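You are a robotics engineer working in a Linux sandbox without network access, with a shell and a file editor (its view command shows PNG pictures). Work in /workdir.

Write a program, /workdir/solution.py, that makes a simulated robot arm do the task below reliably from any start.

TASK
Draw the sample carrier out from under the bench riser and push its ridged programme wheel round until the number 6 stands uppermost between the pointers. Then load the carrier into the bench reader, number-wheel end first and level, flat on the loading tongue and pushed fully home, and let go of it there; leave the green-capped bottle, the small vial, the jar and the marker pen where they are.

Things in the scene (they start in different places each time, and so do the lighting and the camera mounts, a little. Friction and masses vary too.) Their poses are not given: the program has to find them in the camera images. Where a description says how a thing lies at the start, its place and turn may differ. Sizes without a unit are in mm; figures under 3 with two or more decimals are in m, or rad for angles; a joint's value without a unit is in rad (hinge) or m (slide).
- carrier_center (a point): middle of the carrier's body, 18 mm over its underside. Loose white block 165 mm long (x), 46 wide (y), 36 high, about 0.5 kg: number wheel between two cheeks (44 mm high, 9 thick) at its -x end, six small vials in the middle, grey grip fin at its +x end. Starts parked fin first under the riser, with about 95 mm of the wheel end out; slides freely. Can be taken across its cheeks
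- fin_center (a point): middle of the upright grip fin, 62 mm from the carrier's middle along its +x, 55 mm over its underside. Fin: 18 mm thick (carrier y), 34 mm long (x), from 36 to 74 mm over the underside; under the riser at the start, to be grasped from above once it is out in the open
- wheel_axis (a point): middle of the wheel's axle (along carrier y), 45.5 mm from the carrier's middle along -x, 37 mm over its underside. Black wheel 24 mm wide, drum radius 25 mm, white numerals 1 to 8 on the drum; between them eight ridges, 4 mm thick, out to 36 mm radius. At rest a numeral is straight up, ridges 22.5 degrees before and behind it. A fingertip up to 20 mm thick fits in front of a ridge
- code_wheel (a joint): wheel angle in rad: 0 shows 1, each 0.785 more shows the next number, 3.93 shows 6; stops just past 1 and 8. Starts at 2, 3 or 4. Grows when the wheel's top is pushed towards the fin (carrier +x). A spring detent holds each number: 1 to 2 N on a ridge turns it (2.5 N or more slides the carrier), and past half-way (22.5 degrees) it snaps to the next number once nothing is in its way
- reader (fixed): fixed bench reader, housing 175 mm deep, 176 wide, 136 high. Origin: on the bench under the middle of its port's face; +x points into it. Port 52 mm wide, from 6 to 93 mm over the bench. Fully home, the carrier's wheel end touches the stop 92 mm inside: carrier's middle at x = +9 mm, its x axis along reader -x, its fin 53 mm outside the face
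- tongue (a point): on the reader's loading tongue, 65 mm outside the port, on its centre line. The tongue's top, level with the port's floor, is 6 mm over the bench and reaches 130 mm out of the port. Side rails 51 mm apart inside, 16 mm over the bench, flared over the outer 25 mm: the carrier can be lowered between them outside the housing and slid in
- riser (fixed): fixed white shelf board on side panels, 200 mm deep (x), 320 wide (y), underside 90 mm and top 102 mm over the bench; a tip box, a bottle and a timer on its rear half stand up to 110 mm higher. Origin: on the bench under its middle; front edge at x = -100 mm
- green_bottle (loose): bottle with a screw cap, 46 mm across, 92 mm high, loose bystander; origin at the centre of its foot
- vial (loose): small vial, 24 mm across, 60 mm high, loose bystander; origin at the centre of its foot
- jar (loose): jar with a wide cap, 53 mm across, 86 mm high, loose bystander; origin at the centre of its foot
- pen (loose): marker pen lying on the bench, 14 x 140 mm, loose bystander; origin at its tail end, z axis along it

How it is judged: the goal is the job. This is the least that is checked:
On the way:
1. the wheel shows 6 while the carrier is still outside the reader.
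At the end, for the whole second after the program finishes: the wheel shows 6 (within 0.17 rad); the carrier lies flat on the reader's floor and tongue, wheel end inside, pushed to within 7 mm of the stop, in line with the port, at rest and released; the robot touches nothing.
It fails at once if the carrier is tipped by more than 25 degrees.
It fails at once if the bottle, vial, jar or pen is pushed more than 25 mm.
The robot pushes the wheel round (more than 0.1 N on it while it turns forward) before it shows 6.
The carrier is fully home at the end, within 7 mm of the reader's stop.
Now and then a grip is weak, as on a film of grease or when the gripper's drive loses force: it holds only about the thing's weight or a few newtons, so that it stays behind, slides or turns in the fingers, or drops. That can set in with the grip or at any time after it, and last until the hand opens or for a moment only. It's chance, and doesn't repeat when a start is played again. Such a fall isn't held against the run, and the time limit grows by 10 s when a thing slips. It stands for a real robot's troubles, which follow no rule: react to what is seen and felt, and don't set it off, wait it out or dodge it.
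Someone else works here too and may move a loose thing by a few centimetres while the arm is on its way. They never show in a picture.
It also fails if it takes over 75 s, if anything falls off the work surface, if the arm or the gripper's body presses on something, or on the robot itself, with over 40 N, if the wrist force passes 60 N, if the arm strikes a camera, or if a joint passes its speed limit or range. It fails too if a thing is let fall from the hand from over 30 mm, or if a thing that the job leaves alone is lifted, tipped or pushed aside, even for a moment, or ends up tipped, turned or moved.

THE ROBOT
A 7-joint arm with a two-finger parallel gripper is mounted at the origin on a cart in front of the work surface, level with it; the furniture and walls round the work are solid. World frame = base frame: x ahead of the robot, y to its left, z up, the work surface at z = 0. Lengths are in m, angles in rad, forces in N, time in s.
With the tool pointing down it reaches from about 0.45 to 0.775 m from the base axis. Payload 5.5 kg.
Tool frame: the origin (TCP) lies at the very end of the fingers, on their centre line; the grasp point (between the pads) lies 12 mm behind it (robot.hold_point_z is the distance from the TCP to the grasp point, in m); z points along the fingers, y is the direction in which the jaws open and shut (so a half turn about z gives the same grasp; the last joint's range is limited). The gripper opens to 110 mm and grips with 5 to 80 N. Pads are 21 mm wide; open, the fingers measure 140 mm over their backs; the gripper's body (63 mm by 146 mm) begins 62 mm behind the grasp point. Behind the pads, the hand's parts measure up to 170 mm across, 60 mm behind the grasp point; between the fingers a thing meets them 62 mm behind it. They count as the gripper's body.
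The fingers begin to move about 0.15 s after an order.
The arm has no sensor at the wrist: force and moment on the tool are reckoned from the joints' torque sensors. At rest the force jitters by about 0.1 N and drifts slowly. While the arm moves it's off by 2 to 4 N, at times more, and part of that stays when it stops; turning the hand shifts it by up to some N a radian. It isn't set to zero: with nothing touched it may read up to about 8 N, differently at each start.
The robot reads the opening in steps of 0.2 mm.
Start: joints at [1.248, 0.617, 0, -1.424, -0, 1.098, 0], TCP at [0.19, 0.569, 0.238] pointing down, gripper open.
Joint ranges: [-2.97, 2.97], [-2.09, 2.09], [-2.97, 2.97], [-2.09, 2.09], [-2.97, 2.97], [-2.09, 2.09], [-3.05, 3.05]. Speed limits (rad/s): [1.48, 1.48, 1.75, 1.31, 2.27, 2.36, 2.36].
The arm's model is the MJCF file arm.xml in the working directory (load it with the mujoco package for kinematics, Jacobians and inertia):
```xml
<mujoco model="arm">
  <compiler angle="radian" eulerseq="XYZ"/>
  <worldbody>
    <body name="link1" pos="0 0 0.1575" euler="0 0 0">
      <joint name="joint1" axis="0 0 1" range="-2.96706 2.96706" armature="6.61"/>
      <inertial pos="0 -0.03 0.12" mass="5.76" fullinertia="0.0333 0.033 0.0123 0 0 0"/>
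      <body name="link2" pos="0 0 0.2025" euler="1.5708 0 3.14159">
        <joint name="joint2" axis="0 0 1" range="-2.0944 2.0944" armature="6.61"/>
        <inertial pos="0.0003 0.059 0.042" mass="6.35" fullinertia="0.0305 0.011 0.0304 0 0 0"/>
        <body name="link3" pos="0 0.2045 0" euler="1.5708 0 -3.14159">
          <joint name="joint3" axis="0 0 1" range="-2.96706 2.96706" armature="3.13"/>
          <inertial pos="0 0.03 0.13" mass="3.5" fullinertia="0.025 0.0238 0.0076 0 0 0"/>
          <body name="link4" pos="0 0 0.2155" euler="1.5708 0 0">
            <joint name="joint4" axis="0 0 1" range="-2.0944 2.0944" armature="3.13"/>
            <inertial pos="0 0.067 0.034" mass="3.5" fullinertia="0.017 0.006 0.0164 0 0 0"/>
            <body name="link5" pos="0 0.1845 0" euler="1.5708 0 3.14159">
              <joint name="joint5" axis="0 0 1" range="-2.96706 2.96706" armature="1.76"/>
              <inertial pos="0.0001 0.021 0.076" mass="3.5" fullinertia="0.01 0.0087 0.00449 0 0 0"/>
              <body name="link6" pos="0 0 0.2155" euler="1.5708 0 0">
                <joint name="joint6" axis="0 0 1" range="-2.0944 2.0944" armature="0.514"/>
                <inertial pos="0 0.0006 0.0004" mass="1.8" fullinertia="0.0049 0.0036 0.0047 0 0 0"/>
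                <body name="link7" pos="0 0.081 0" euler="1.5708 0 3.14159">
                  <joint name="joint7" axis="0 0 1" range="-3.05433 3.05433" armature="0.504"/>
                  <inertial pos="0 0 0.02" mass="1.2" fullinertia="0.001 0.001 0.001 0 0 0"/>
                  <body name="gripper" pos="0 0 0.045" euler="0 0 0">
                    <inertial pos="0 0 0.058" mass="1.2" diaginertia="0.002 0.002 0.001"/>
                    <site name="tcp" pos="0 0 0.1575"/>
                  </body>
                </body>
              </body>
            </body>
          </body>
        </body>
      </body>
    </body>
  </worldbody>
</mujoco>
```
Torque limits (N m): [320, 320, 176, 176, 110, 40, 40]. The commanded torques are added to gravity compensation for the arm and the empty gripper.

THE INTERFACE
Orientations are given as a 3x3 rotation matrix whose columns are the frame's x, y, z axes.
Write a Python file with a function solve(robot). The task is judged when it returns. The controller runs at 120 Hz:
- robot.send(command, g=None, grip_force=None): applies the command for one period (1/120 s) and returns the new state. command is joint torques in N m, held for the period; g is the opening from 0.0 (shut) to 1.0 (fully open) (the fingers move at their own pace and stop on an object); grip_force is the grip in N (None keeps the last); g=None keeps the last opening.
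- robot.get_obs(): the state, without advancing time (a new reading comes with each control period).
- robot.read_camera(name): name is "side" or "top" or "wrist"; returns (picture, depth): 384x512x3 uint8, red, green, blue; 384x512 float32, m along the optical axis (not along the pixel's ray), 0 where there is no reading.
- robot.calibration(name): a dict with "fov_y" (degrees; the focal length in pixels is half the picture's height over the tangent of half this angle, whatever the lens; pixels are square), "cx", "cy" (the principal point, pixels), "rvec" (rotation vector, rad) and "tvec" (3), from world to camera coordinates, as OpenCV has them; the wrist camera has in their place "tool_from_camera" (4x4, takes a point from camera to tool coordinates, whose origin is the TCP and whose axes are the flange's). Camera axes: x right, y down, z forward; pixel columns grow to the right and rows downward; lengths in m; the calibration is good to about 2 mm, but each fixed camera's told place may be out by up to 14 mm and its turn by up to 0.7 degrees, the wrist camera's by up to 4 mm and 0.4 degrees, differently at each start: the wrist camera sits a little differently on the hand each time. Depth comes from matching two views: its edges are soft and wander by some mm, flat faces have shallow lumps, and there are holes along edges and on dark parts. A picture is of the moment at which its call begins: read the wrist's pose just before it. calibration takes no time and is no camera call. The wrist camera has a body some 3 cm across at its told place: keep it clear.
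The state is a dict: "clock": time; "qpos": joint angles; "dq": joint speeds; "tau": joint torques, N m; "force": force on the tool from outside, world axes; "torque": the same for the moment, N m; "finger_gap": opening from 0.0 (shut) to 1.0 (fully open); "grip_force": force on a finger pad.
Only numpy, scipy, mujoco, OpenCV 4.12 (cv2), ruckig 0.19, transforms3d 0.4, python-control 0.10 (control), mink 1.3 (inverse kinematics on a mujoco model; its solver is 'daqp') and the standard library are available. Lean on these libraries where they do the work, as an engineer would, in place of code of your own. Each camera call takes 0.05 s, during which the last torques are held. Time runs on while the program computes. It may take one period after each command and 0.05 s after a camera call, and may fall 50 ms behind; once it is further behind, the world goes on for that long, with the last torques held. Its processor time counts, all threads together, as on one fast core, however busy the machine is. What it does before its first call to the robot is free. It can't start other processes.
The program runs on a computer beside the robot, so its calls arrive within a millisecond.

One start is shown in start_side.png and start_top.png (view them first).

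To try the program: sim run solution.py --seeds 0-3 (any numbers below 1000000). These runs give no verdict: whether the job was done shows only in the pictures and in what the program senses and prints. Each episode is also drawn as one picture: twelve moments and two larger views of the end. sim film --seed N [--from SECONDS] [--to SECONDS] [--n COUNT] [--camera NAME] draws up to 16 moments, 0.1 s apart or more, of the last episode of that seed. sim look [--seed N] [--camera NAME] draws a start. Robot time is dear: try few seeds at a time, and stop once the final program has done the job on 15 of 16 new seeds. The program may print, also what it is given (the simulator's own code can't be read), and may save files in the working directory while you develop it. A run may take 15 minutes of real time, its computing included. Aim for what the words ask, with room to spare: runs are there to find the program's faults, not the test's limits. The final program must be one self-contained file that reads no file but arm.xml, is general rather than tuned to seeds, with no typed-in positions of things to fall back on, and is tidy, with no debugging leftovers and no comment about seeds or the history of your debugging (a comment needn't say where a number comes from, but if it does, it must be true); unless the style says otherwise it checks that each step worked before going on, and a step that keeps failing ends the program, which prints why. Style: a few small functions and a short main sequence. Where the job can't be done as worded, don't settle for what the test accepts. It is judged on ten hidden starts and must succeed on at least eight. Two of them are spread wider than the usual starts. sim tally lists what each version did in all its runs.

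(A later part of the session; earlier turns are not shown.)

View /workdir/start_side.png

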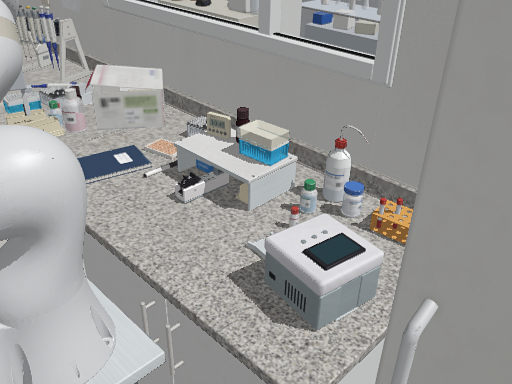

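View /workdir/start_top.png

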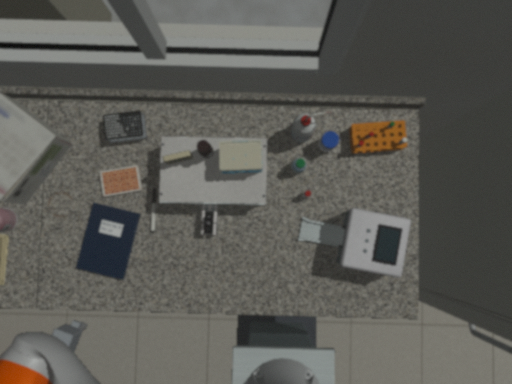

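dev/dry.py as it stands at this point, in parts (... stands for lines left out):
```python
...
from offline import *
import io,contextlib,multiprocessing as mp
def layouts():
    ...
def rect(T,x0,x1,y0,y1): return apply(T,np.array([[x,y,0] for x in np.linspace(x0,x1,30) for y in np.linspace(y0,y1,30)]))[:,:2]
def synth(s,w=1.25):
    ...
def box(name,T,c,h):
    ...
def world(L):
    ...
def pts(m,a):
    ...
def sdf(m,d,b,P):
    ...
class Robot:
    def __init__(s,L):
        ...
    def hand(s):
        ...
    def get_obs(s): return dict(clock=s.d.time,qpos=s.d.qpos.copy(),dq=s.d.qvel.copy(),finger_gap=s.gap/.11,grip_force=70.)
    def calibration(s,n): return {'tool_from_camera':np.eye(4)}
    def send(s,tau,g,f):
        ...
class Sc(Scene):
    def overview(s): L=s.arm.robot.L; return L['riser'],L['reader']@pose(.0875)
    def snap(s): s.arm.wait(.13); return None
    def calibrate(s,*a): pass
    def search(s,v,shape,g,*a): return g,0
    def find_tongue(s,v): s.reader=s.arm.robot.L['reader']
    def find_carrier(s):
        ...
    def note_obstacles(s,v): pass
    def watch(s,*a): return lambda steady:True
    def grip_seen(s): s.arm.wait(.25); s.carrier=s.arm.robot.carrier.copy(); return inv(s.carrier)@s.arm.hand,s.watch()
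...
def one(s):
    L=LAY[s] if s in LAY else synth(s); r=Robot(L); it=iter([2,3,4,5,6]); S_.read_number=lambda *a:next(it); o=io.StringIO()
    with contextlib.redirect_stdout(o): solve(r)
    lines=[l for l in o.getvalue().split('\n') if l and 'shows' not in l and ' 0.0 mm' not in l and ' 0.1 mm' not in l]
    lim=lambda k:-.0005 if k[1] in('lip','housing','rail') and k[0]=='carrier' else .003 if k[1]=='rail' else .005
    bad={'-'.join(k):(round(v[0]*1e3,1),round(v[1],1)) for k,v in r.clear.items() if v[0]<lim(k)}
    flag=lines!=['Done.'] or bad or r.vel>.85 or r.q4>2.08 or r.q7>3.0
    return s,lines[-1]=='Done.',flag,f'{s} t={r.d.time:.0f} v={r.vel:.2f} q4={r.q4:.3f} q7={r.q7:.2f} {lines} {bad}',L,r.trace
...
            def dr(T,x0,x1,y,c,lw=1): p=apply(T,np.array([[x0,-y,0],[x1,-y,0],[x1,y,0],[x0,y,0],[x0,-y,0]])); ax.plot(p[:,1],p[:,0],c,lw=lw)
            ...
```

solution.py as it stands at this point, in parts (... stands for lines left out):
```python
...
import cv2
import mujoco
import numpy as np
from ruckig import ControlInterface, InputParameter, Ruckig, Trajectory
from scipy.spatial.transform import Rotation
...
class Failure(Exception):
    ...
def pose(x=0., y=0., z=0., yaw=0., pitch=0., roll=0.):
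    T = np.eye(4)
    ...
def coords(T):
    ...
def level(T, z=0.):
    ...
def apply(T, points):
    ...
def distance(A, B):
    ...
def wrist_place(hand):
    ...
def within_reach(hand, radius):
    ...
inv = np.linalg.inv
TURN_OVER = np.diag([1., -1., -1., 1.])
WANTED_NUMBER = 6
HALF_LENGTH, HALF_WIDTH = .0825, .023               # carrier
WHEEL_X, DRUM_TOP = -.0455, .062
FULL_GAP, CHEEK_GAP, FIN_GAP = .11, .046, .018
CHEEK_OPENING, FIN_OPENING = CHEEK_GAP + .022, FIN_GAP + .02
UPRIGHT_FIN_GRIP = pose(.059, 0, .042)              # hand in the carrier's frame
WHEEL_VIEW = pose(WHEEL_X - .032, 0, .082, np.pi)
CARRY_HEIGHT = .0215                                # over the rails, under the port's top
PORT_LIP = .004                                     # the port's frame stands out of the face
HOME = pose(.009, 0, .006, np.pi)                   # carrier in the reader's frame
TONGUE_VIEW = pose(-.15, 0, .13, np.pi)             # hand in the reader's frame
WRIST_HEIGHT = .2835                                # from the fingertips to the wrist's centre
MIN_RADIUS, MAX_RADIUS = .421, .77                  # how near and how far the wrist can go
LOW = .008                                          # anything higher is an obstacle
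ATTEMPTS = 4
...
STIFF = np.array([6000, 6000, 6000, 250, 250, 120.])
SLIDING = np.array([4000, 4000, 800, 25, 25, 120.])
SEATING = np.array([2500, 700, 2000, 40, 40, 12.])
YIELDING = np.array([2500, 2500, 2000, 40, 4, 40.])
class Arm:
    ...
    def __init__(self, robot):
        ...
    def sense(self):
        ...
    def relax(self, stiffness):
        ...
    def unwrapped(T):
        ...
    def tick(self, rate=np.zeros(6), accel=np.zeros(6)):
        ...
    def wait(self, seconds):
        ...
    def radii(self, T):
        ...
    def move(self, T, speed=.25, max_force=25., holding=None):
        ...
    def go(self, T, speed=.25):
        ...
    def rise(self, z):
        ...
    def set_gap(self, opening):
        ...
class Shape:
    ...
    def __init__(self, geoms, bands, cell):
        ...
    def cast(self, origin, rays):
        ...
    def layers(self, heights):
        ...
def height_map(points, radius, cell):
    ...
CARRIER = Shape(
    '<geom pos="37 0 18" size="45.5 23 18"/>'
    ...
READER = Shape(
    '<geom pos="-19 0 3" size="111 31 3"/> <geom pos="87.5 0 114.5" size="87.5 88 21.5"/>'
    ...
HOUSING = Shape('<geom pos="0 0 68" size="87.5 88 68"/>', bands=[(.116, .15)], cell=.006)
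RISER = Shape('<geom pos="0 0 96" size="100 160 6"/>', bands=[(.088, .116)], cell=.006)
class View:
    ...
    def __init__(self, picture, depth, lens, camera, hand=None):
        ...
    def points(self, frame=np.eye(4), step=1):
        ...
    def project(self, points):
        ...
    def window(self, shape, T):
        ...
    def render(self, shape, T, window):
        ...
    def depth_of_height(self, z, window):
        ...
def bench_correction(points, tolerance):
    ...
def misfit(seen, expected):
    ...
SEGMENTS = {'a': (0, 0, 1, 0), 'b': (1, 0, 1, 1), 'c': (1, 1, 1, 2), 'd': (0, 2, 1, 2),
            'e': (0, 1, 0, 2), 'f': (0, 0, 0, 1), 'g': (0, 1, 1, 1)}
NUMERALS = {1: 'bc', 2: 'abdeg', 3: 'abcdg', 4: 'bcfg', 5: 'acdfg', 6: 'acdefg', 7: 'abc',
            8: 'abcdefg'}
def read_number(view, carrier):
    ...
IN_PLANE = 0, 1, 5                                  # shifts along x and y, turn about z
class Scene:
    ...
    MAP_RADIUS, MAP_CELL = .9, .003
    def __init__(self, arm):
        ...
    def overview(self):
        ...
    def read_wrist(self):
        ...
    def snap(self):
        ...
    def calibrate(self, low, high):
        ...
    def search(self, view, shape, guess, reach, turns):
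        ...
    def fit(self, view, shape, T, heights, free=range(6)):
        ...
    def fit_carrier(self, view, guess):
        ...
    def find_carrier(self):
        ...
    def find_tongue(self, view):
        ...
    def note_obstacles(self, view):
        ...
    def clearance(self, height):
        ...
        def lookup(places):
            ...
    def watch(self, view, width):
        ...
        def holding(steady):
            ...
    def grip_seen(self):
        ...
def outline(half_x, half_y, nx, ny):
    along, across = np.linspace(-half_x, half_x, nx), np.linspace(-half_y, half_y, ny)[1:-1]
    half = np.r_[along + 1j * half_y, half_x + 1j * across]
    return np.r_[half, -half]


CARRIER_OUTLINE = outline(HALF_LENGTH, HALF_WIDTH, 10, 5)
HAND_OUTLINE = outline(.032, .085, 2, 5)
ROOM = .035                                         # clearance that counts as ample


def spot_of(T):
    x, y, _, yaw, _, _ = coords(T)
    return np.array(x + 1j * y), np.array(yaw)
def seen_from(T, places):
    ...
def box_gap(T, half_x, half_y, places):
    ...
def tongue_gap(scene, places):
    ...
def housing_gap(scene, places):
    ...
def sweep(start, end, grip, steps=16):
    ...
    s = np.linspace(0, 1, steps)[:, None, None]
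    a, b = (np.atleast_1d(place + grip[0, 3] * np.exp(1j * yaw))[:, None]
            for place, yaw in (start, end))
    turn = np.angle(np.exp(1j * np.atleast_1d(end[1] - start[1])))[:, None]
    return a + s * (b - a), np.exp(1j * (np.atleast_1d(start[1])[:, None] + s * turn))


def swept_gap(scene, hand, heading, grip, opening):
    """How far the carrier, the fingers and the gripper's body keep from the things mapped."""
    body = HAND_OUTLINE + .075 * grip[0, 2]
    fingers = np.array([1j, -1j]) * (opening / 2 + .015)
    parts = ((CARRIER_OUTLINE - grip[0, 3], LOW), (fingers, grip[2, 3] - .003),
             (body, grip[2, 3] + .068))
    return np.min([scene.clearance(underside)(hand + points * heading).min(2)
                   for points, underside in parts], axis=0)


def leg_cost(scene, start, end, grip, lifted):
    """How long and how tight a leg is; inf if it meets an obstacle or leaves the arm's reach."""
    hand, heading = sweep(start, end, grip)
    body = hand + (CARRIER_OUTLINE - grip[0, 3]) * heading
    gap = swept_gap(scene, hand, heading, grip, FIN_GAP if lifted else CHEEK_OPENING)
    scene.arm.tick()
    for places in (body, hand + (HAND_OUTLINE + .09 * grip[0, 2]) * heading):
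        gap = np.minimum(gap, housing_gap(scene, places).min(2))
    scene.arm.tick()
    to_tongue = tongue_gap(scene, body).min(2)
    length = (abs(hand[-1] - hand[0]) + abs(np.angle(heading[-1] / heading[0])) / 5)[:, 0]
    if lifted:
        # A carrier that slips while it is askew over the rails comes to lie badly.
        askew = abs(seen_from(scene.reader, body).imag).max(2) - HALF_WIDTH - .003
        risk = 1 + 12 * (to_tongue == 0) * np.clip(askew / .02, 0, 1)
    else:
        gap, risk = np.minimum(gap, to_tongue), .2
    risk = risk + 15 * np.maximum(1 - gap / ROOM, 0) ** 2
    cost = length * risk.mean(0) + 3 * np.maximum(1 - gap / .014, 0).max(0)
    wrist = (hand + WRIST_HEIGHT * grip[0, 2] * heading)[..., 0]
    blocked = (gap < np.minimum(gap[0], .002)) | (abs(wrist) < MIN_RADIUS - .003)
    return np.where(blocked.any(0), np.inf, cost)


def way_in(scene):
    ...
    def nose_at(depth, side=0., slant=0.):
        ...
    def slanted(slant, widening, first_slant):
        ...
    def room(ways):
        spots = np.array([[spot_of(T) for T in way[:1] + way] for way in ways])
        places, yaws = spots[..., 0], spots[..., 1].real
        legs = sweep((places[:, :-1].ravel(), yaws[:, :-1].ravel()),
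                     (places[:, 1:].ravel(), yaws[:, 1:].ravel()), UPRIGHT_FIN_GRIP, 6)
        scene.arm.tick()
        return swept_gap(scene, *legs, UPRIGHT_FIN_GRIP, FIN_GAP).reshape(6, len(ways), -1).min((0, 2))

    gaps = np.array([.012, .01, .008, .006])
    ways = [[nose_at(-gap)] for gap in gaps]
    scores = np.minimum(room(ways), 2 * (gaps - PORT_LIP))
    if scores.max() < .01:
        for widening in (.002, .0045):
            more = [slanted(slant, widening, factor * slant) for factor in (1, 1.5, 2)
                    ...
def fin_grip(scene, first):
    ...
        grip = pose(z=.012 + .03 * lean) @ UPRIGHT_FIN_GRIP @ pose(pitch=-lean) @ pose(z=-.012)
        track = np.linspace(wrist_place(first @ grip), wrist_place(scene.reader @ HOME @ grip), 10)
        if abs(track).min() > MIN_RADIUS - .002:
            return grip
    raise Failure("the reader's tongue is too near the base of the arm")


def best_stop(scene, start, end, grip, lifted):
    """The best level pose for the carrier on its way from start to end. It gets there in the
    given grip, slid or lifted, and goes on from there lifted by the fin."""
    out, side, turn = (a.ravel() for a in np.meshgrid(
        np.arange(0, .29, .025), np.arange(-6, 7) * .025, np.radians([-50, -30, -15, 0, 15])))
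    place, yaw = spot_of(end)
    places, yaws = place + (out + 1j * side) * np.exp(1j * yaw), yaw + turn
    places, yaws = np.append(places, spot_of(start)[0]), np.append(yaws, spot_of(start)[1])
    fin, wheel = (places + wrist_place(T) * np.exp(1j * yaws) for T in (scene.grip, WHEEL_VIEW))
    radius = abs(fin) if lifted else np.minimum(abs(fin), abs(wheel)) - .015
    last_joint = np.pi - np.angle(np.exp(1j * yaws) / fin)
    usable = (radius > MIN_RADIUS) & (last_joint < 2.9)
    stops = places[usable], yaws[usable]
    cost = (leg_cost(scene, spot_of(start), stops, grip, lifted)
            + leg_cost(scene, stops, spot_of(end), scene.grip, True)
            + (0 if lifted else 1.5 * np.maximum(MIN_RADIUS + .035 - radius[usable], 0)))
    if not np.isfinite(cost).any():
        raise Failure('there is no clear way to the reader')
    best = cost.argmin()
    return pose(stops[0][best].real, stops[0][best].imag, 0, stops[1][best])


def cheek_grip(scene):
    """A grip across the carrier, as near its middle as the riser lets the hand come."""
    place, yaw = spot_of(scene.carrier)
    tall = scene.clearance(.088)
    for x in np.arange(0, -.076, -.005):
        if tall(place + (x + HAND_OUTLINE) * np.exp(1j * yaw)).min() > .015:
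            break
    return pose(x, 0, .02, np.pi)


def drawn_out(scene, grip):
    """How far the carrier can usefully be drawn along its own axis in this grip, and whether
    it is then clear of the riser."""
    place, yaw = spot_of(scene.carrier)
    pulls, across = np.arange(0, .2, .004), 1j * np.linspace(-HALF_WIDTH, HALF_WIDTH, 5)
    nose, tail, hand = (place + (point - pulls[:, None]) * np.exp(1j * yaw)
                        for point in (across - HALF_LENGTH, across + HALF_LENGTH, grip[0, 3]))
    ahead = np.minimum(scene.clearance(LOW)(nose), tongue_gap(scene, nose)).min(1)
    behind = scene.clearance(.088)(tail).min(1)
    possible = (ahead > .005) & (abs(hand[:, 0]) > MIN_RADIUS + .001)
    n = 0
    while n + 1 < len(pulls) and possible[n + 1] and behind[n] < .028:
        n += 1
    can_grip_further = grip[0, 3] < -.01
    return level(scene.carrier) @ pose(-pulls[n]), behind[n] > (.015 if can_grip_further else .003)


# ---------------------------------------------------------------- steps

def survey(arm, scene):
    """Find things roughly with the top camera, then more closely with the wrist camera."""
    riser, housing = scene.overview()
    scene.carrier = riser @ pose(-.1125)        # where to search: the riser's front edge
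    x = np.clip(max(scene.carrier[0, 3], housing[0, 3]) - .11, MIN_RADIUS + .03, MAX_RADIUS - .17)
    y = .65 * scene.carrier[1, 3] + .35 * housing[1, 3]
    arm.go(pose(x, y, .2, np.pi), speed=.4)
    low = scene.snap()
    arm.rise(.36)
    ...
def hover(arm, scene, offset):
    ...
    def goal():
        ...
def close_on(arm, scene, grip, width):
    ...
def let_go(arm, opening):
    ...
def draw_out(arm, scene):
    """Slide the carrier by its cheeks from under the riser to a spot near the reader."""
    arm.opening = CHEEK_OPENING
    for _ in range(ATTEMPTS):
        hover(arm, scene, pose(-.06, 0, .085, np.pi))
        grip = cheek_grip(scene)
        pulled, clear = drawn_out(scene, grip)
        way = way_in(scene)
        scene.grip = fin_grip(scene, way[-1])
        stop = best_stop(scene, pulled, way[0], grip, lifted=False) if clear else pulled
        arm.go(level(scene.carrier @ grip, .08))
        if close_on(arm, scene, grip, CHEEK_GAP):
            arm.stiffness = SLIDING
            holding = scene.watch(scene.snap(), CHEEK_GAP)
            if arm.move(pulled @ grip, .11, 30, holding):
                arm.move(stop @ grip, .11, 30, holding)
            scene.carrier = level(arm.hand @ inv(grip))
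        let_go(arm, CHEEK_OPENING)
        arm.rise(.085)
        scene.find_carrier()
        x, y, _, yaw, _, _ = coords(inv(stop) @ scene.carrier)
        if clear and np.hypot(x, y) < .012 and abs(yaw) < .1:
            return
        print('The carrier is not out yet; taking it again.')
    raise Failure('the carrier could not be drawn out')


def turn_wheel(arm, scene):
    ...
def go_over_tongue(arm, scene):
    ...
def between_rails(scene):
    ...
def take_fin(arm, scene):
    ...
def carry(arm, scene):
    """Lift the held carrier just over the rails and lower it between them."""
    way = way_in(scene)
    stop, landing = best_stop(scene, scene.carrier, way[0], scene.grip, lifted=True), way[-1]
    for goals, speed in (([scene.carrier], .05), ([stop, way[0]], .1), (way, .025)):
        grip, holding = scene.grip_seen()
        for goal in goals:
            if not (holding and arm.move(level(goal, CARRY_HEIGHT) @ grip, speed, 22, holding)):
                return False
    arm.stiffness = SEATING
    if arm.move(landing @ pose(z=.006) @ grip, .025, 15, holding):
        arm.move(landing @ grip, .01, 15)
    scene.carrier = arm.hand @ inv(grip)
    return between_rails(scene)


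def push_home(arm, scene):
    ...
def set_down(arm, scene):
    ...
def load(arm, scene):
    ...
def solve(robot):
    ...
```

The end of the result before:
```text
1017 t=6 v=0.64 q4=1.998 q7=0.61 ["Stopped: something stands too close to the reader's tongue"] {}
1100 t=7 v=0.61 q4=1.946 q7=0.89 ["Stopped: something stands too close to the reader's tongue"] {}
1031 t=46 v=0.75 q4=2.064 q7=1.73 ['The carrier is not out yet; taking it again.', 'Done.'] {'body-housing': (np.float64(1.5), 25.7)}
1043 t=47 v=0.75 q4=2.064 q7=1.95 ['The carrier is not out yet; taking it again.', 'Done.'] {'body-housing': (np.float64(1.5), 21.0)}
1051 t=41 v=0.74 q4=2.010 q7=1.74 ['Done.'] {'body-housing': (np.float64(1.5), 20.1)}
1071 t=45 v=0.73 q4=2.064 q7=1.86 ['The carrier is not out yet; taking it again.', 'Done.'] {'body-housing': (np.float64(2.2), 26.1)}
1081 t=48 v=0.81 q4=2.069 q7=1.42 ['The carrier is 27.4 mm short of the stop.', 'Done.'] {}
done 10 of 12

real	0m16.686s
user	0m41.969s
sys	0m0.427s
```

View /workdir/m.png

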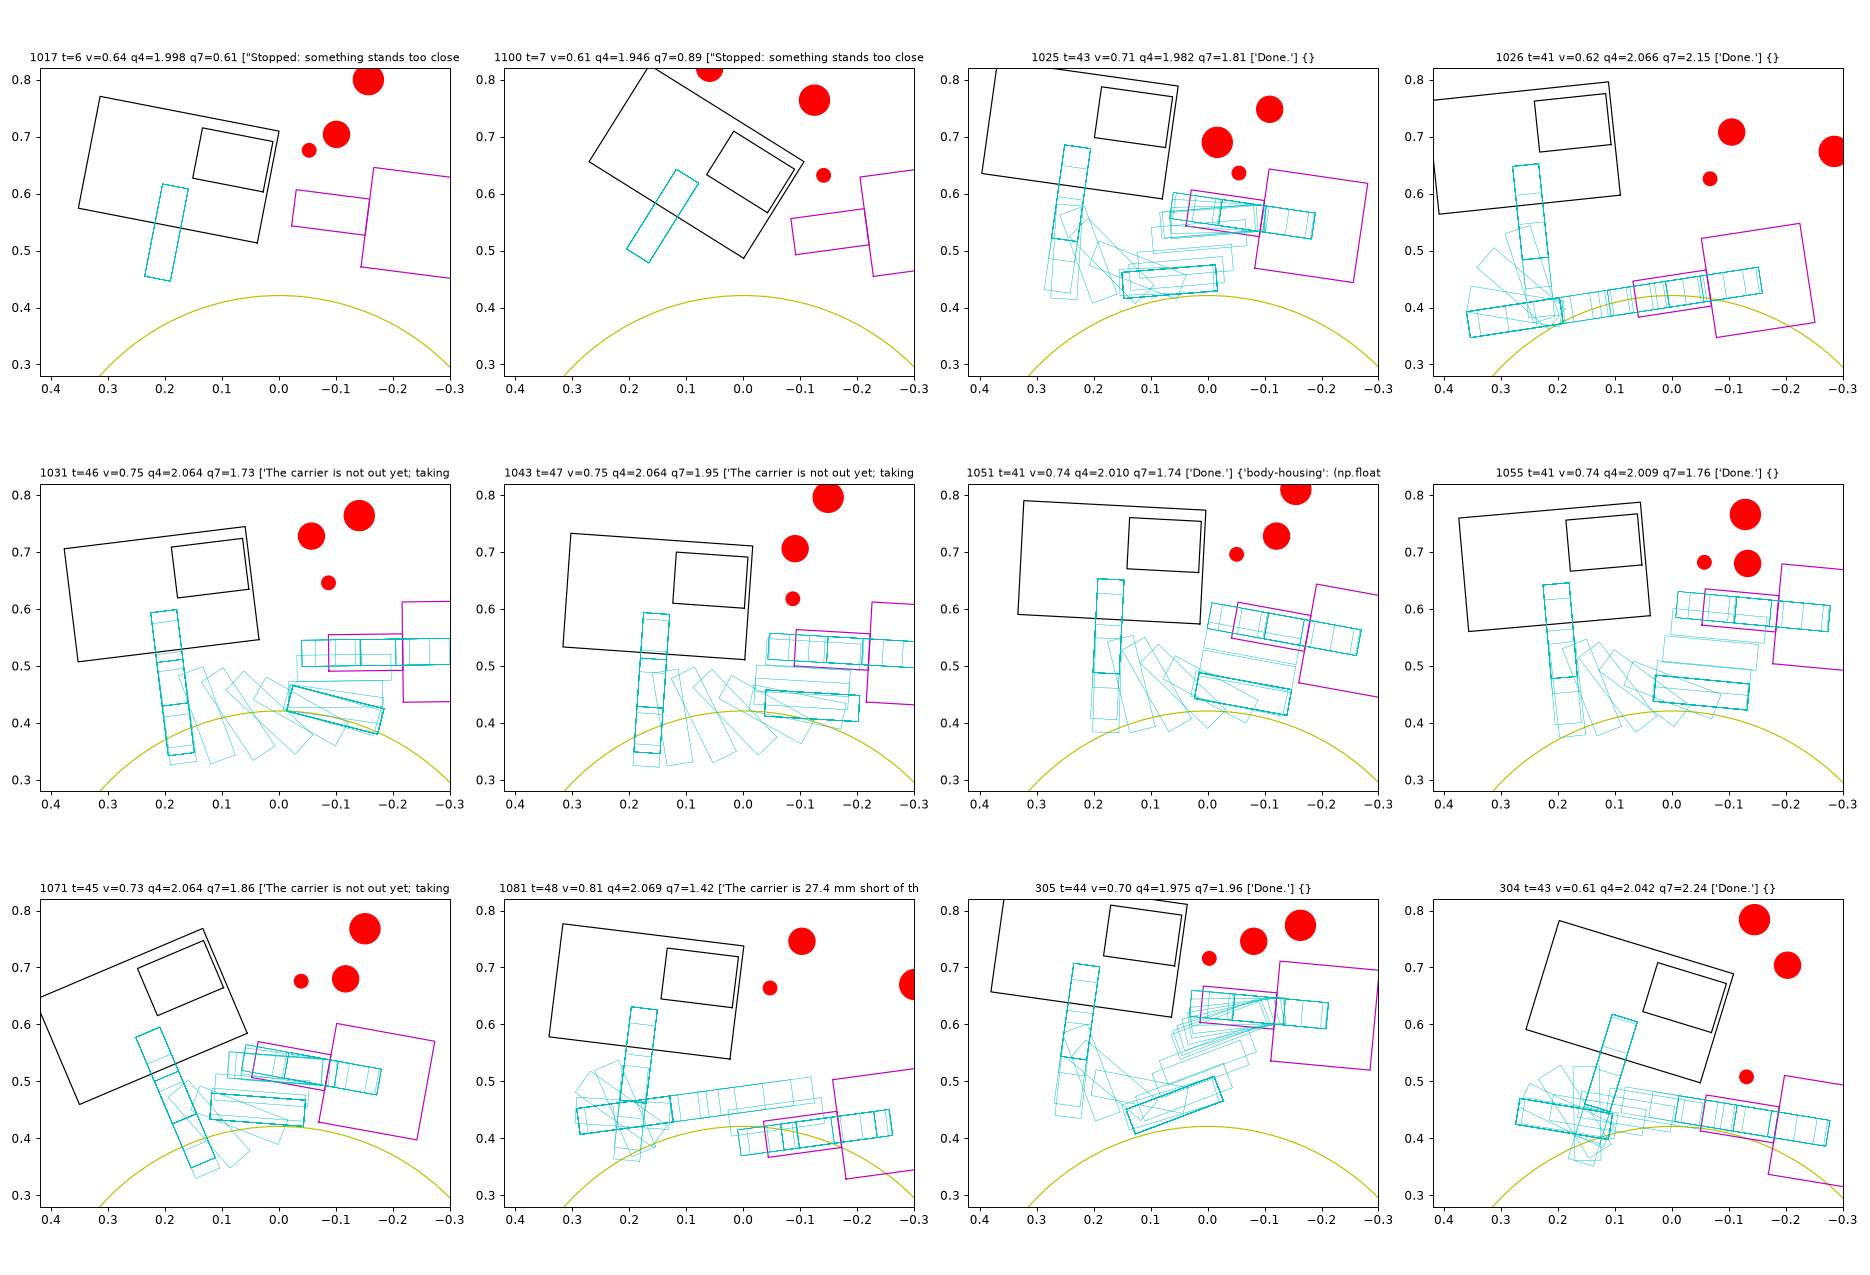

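```bash
cd /workdir && python - <<'E'
exec(open('dev/ed.py').read())
rep("for factor in (1, 1.5, 2)","for factor in (1, 1.5, 2, 2.6)")
rep('''    usable = (radius > MIN_RADIUS) & (last_joint < 2.9)
''','''    usable = (radius > MIN_RADIUS) & (last_joint < 2.9)
    if not lifted:                                  # the wheel is turned there
        body = wheel[:, None] + HAND_OUTLINE * np.exp(1j * yaws[:, None])
        usable &= np.minimum(scene.clearance(.125)(body), housing_gap(scene, body)).min(1) > .02
''')
save()
s=open('dev/dry.py').read()
rep("(round(v[0]*1e3,1)","(round(float(v[0])*1e3,1)"); rep("lines!=['Done.'] or","lines[-1]!='Done.' or r.d.time>55 or")
open('dev/dry.py','w').write(s)
E
export OMP_NUM_THREADS=1 OPENBLAS_NUM_THREADS=1; time python dev/dry.py "list(LAY)+list(range(5000,5300))"
```

View /workdir/m.png

```text
1051 t=6 v=0.64 q4=2.001 q7=0.39 ['Stopped: there is no clear way to the reader'] {}
1100 t=7 v=0.61 q4=1.946 q7=0.89 ["Stopped: something stands too close to the reader's tongue"] {}
5007 t=6 v=0.62 q4=1.961 q7=0.92 ['Stopped: there is no clear way to the reader'] {}
5011 t=6 v=0.61 q4=1.945 q7=0.86 ['Stopped: there is no clear way to the reader'] {}
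5021 t=6 v=0.59 q4=1.905 q7=1.00 ['Stopped: there is no clear way to the reader'] {}
5025 t=26 v=0.58 q4=1.866 q7=0.33 ['The carrier is not out yet; taking it again.', 'The carrier is not out yet; taking it again.', 'The carrier is not out yet; taking it again.', 'The carrier is not out yet; taking it again.', 'Stopped: the carrier could not be drawn out'] {}
5028 t=6 v=0.64 q4=1.998 q7=0.63 ['Stopped: there is no clear way to the reader'] {}
5039 t=6 v=0.61 q4=1.953 q7=0.95 ['Stopped: there is no clear way to the reader'] {}
5040 t=7 v=0.60 q4=1.945 q7=0.70 ['Stopped: there is no clear way to the reader'] {}
5043 t=6 v=0.63 q4=1.990 q7=0.91 ['Stopped: there is no clear way to the reader'] {}
5046 t=6 v=0.64 q4=1.997 q7=0.84 ['Stopped: there is no clear way to the reader'] {}
5054 t=26 v=0.57 q4=1.859 q7=0.40 ['The carrier is not out yet; taking it again.', 'The carrier is not out yet; taking it again.', 'The carrier is not out yet; taking it again.', 'The carrier is not out yet; taking it again.', 'Stopped: the carrier could not be drawn out'] {}
5064 t=44 v=0.62 q4=1.999 q7=1.96 ['Done.'] {'body-riser': (-0.6, 11.6)}
5072 t=6 v=0.61 q4=1.946 q7=0.70 ['Stopped: there is no clear way to the reader'] {}
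5081 t=6 v=0.60 q4=1.933 q7=0.75 ['Stopped: there is no clear way to the reader'] {}
5094 t=6 v=0.61 q4=1.938 q7=0.72 ['Stopped: there is no clear way to the reader'] {}
5096 t=6 v=0.60 q4=1.921 q7=0.78 ['Stopped: there is no clear way to the reader'] {}
5127 t=6 v=0.60 q4=1.925 q7=0.97 ['Stopped: there is no clear way to the reader'] {}
5136 t=6 v=0.59 q4=1.914 q7=0.72 ['Stopped: there is no clear way to the reader'] {}
5139 t=25 v=0.58 q4=1.886 q7=0.32 ['The carrier is not out yet; taking it again.', 'The carrier is not out yet; taking it again.', 'The carrier is not out yet; taking it again.', 'The carrier is not out yet; taking it again.', 'Stopped: the carrier could not be drawn out'] {}
5157 t=43 v=0.62 q4=1.978 q7=1.85 ['Done.'] {'body-riser': (1.5, 11.6)}
5169 t=6 v=0.59 q4=1.899 q7=0.08 ['Stopped: there is no clear way to the reader'] {}
5181 t=6 v=0.62 q4=1.968 q7=0.83 ['Stopped: there is no clear way to the reader'] {}
5185 t=6 v=0.61 q4=1.941 q7=0.99 ["Stopped: something stands too close to the reader's tongue"] {}
5191 t=6 v=0.63 q4=1.982 q7=0.69 ['Stopped: there is no clear way to the reader'] {}
5192 t=6 v=0.60 q4=1.937 q7=1.00 ["Stopped: something stands too close to the reader's tongue"] {}
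5224 t=6 v=0.62 q4=1.962 q7=0.67 ['Stopped: there is no clear way to the reader'] {}
5225 t=42 v=0.64 q4=2.010 q7=1.75 ['Done.'] {'body-riser': (-4.9, 12.3)}
5230 t=6 v=0.62 q4=1.976 q7=0.96 ['Stopped: there is no clear way to the reader'] {}
5234 t=6 v=0.62 q4=1.967 q7=1.01 ['Stopped: there is no clear way to the reader'] {}
5241 t=6 v=0.64 q4=2.001 q7=0.95 ['Stopped: there is no clear way to the reader'] {}
5244 t=6 v=0.63 q4=1.984 q7=0.89 ['Stopped: there is no clear way to the reader'] {}
done 391 of 420

real	4m50.892s
user	17m49.204s
sys	0m1.650s
```

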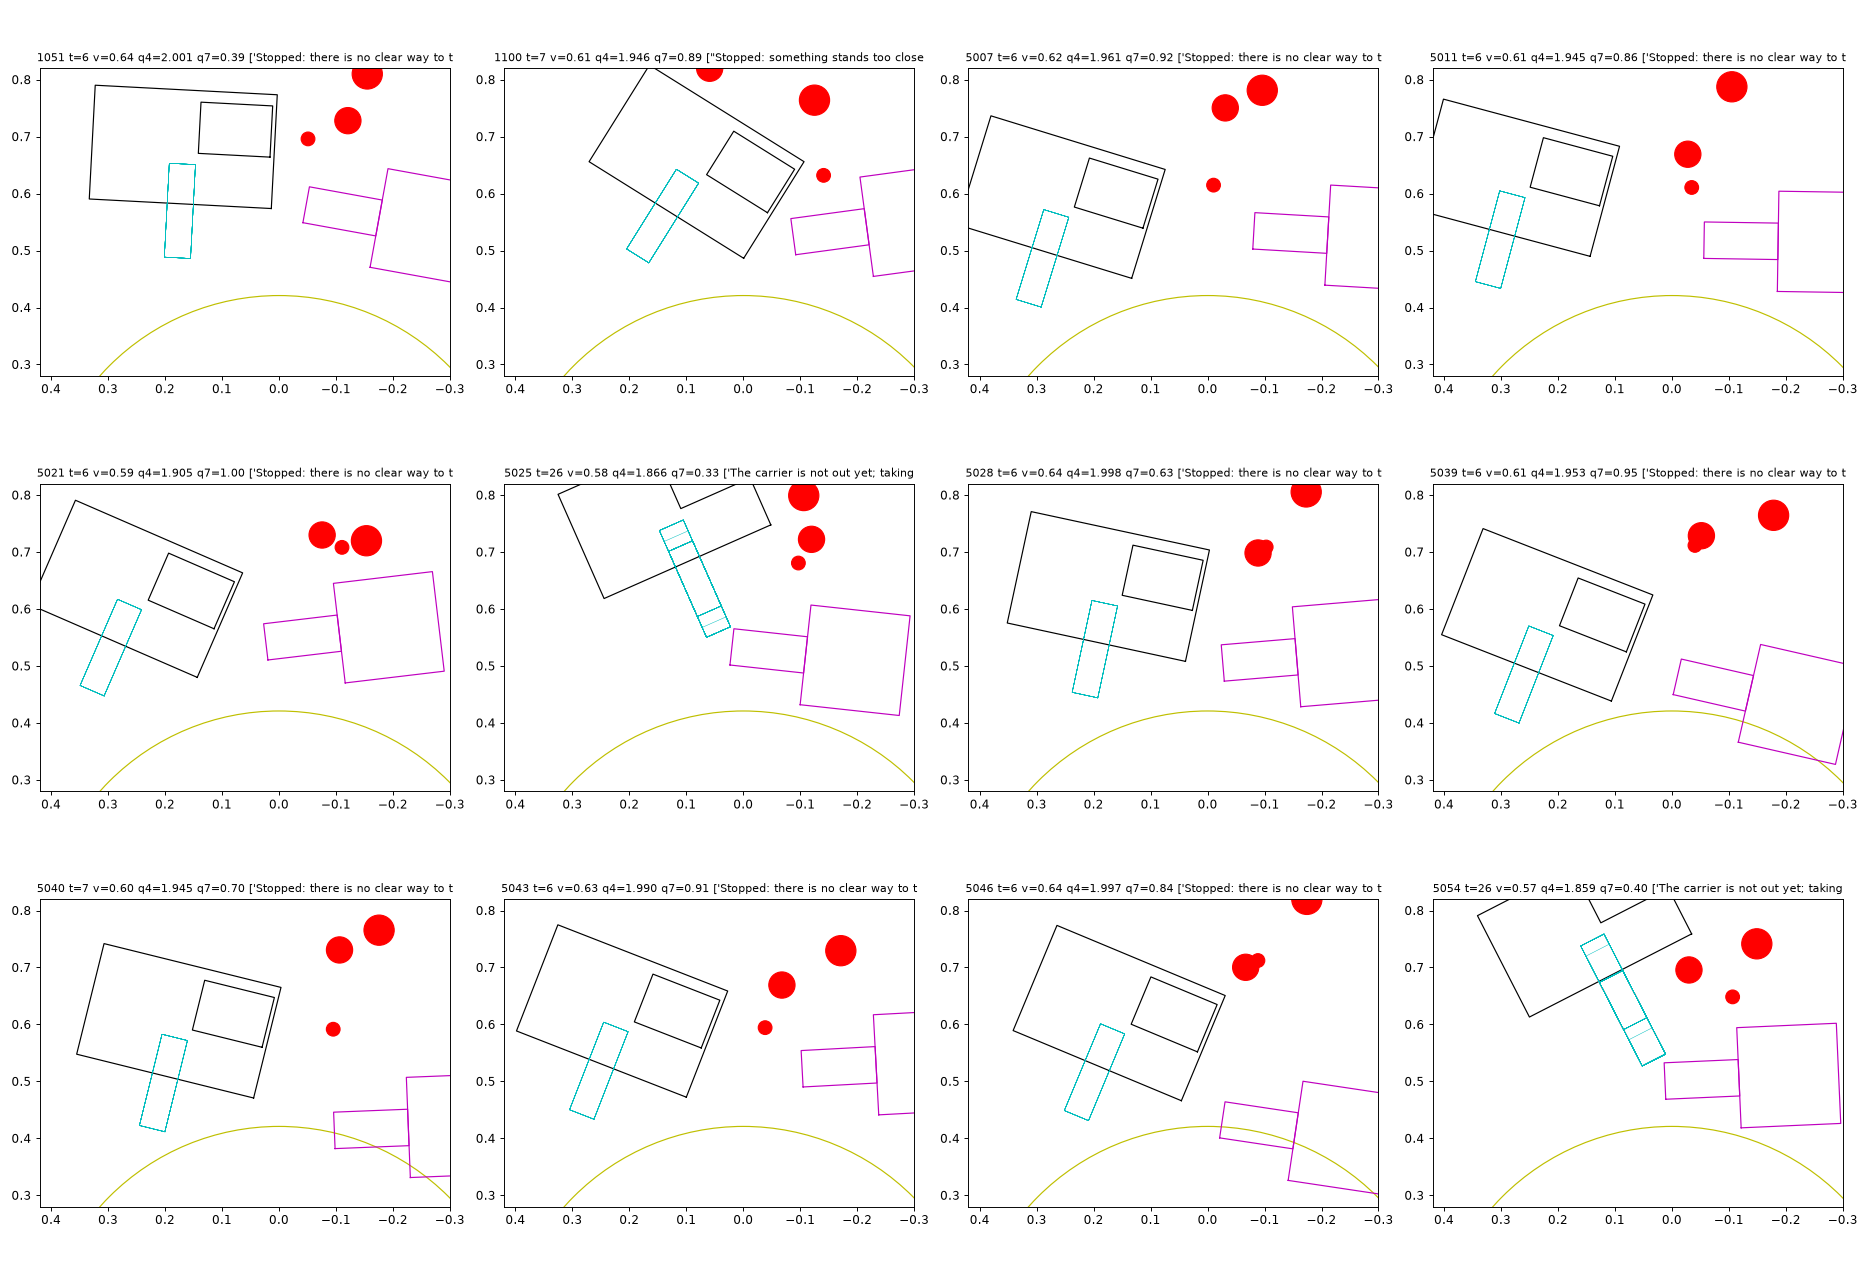

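```bash
cd /workdir && cat > dev/e3.py <<'E'
exec(open('dev/ed.py').read())
rep("HAND_OUTLINE = outline(.032, .085, 2, 5)","HAND_OUTLINE = np.r_[outline(.032, .073, 3, 7), outline(.015, .085, 2, 2)]")
between('def swept_gap','    to_tongue = tongue_gap','''def swept_gap(scene, hand, heading, grip, opening):
    """How far the carrier, the fingers and the gripper's body keep from the things mapped."""
    gap = np.inf
    for points, underside in ((CARRIER_OUTLINE - grip[0, 3], LOW),
                              (np.array([1j, -1j]) * (opening / 2 + .015), grip[2, 3] - .003),
                              (HAND_OUTLINE + .075 * grip[0, 2], grip[2, 3] + .068)):
        gap = np.minimum(gap, scene.clearance(underside)(hand + points * heading).min(2))
        scene.arm.tick()
    return gap


def leg_cost(scene, start, end, grip, lifted):
    """How long and how tight a leg is; inf if it meets an obstacle or leaves the arm's reach."""
    hand, heading = sweep(start, end, grip)
    body = hand + (CARRIER_OUTLINE - grip[0, 3]) * heading
    gap = swept_gap(scene, hand, heading, grip, FIN_GAP if lifted else CHEEK_OPENING)
    for places in (body, hand + (HAND_OUTLINE + .09 * grip[0, 2]) * heading):
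        gap = np.minimum(gap, housing_gap(scene, places).min(2))
        scene.arm.tick()
''')
rep('''        scene.arm.tick()
        return swept_gap(scene, *legs, UPRIGHT_FIN_GRIP, FIN_GAP).reshape(6, len(ways), -1).min((0, 2))
''','''        gap = swept_gap(scene, *legs, UPRIGHT_FIN_GRIP, FIN_GAP)
        return gap.min(0).reshape(len(ways), -1).min(1)
''')
between('def best_stop','def cheek_grip','''def route(scene, start, end, grip, lifted):
    """One or two level poses for the carrier on its way from start to end. It gets to the first
    in the given grip, slid or lifted, and goes on from there lifted by the fin."""
    out, side, turn = (a.ravel() for a in np.meshgrid(
        np.arange(0, .44, .03), np.arange(-6, 7) * .025, np.radians([-50, -30, -15, 0, 15])))
    place, yaw = spot_of(end)
    places, yaws = place + (out + 1j * side) * np.exp(1j * yaw), yaw + turn
    places, yaws = np.append(places, spot_of(start)[0]), np.append(yaws, spot_of(start)[1])
    fin = places + wrist_place(scene.grip) * np.exp(1j * yaws)
    usable = (abs(fin) > MIN_RADIUS) & (np.pi - np.angle(np.exp(1j * yaws) / fin) < 2.9)
    places, yaws = places[usable], yaws[usable]
    there = leg_cost(scene, spot_of(start), (places, yaws), grip, lifted)
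    if not lifted:
        there += working_cost(scene, places, yaws)
    onward = leg_cost(scene, (places, yaws), spot_of(end), scene.grip, True)
    if min(np.isfinite(there).sum(), np.isfinite(onward).sum()) == 0:
        raise Failure('there is no clear way to the reader')
    best = [(there + onward).argmin()]
    # Routes with a second stop are too many to try, so a sample of them is.
    draw = np.random.default_rng(0).choice
    a, b = (draw(len(cost), 700, p=1 / cost.clip(.3) / np.sum(1 / cost.clip(.3)))
            for cost in (there, onward))
    longer = there[a] + onward[b] + .3 + leg_cost(
        scene, (places[a], yaws[a]), (places[b], yaws[b]), scene.grip, True)
    if longer.min() < (there + onward).min():
        best = [a[longer.argmin()], b[longer.argmin()]]
    elif np.isinf(there + onward).all():
        raise Failure('there is no clear way to the reader')
    return [pose(places[i].real, places[i].imag, 0, yaws[i]) for i in best]


def working_cost(scene, places, yaws):
    """How ill suited spots are for turning the wheel and then taking the fin."""
    fin, wheel = (places + wrist_place(T) * np.exp(1j * yaws) for T in (scene.grip, WHEEL_VIEW))
    spare_reach = np.minimum(abs(fin), abs(wheel)) - MIN_RADIUS
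    body = wheel[:, None] + HAND_OUTLINE * np.exp(1j * yaws[:, None])
    gap = np.minimum(scene.clearance(.125)(body), housing_gap(scene, body)).min(1)
    return np.where((spare_reach > .015) & (gap > .02), 1.5 * (.05 - spare_reach).clip(0), np.inf)


''')
between('def drawn_out','# ---------------------------------------------------------------- steps','''def drawn_out(scene, grip):
    """The pose to which the carrier can usefully be drawn in this grip, straight out if nothing
    is in the way, and whether it is then clear of the riser."""
    place, yaw = spot_of(scene.carrier)
    low, tall, found = scene.clearance(LOW), scene.clearance(.088), []
    across = 1j * np.linspace(-HALF_WIDTH, HALF_WIDTH, 5)
    for veer in np.radians([0, -15, 15, -30, 30]):
        pulls = np.arange(0, .2, .004) * np.exp(1j * veer)
        nose, tail, hand = (place + (point - pulls[:, None]) * np.exp(1j * yaw)
                            for point in (across - HALF_LENGTH, across + HALF_LENGTH, grip[0, 3]))
        ahead, behind = np.minimum(low(nose), tongue_gap(scene, nose)).min(1), tall(tail).min(1)
        possible = (ahead > .005) & (abs(hand[:, 0]) > MIN_RADIUS + .001)
        n = 0
        while n + 1 < len(pulls) and possible[n + 1] and behind[n] < .028:
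            n += 1
        found.append((min(behind[n], .028) - abs(veer) / 50, behind[n], pulls[n]))
    _, behind, pull = max(found, key=lambda way: way[0])
    can_grip_further = grip[0, 3] < -.01
    return (level(scene.carrier) @ pose(-pull.real, -pull.imag),
            behind > (.015 if can_grip_further else .003))


''')
rep("best_stop(scene, pulled, way[0], grip, lifted=False) if","route(scene, pulled, way[0], grip, lifted=False)[0] if")
rep('''    stop, landing = best_stop(scene, scene.carrier, way[0], scene.grip, lifted=True), way[-1]
    for goals, speed in (([scene.carrier], .05), ([stop, way[0]], .1), (way, .025)):
''','''    stops, landing = route(scene, scene.carrier, way[0], scene.grip, lifted=True), way[-1]
    for goals, speed in (([scene.carrier], .05), (stops + way[:1], .1), (way, .025)):
''')
save()
E
python dev/e3.py; export OMP_NUM_THREADS=1 OPENBLAS_NUM_THREADS=1; time python dev/dry.py "list(LAY)+list(range(5000,5300))" | cut -c1-220
```

View /workdir/m.png

```text
1017 t=49 v=0.64 q4=2.056 q7=1.88 ['Done.'] {'finger-tipbox': (4.2, 27.2)}
1095 t=45 v=0.59 q4=2.031 q7=2.62 ['Done.'] {'finger-tipbox': (2.3, 26.8)}
1100 t=7 v=0.61 q4=1.946 q7=0.89 ["Stopped: something stands too close to the reader's tongue"] {}
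5007 t=45 v=0.62 q4=2.056 q7=2.84 ['Done.'] {'body-tipbox': (1.5, 27.5)}
5039 t=6 v=0.61 q4=1.953 q7=0.95 ['Stopped: there is no clear way to the reader'] {}
5094 t=44 v=0.61 q4=2.037 q7=2.86 ['Done.'] {'body-tipbox': (4.1, 27.0)}
5096 t=6 v=0.60 q4=1.921 q7=0.78 ['Stopped: there is no clear way to the reader'] {}
5154 t=44 v=0.63 q4=2.010 q7=2.89 ['Done.'] {'body-tipbox': (4.6, 27.1)}
5169 t=6 v=0.59 q4=1.899 q7=0.08 ['Stopped: there is no clear way to the reader'] {}
5181 t=44 v=0.62 q4=2.070 q7=2.90 ['Done.'] {'body-tipbox': (3.6, 27.1)}
5185 t=6 v=0.61 q4=1.941 q7=0.99 ["Stopped: something stands too close to the reader's tongue"] {}
5191 t=6 v=0.63 q4=1.982 q7=0.69 ['Stopped: there is no clear way to the reader'] {}
5192 t=6 v=0.60 q4=1.937 q7=1.00 ['Stopped: there is no clear way to the reader'] {}
5244 t=6 v=0.63 q4=1.984 q7=0.89 ['Stopped: there is no clear way to the reader'] {}
done 412 of 420

real	5m36.298s
user	20m21.836s
sys	0m2.190s
```

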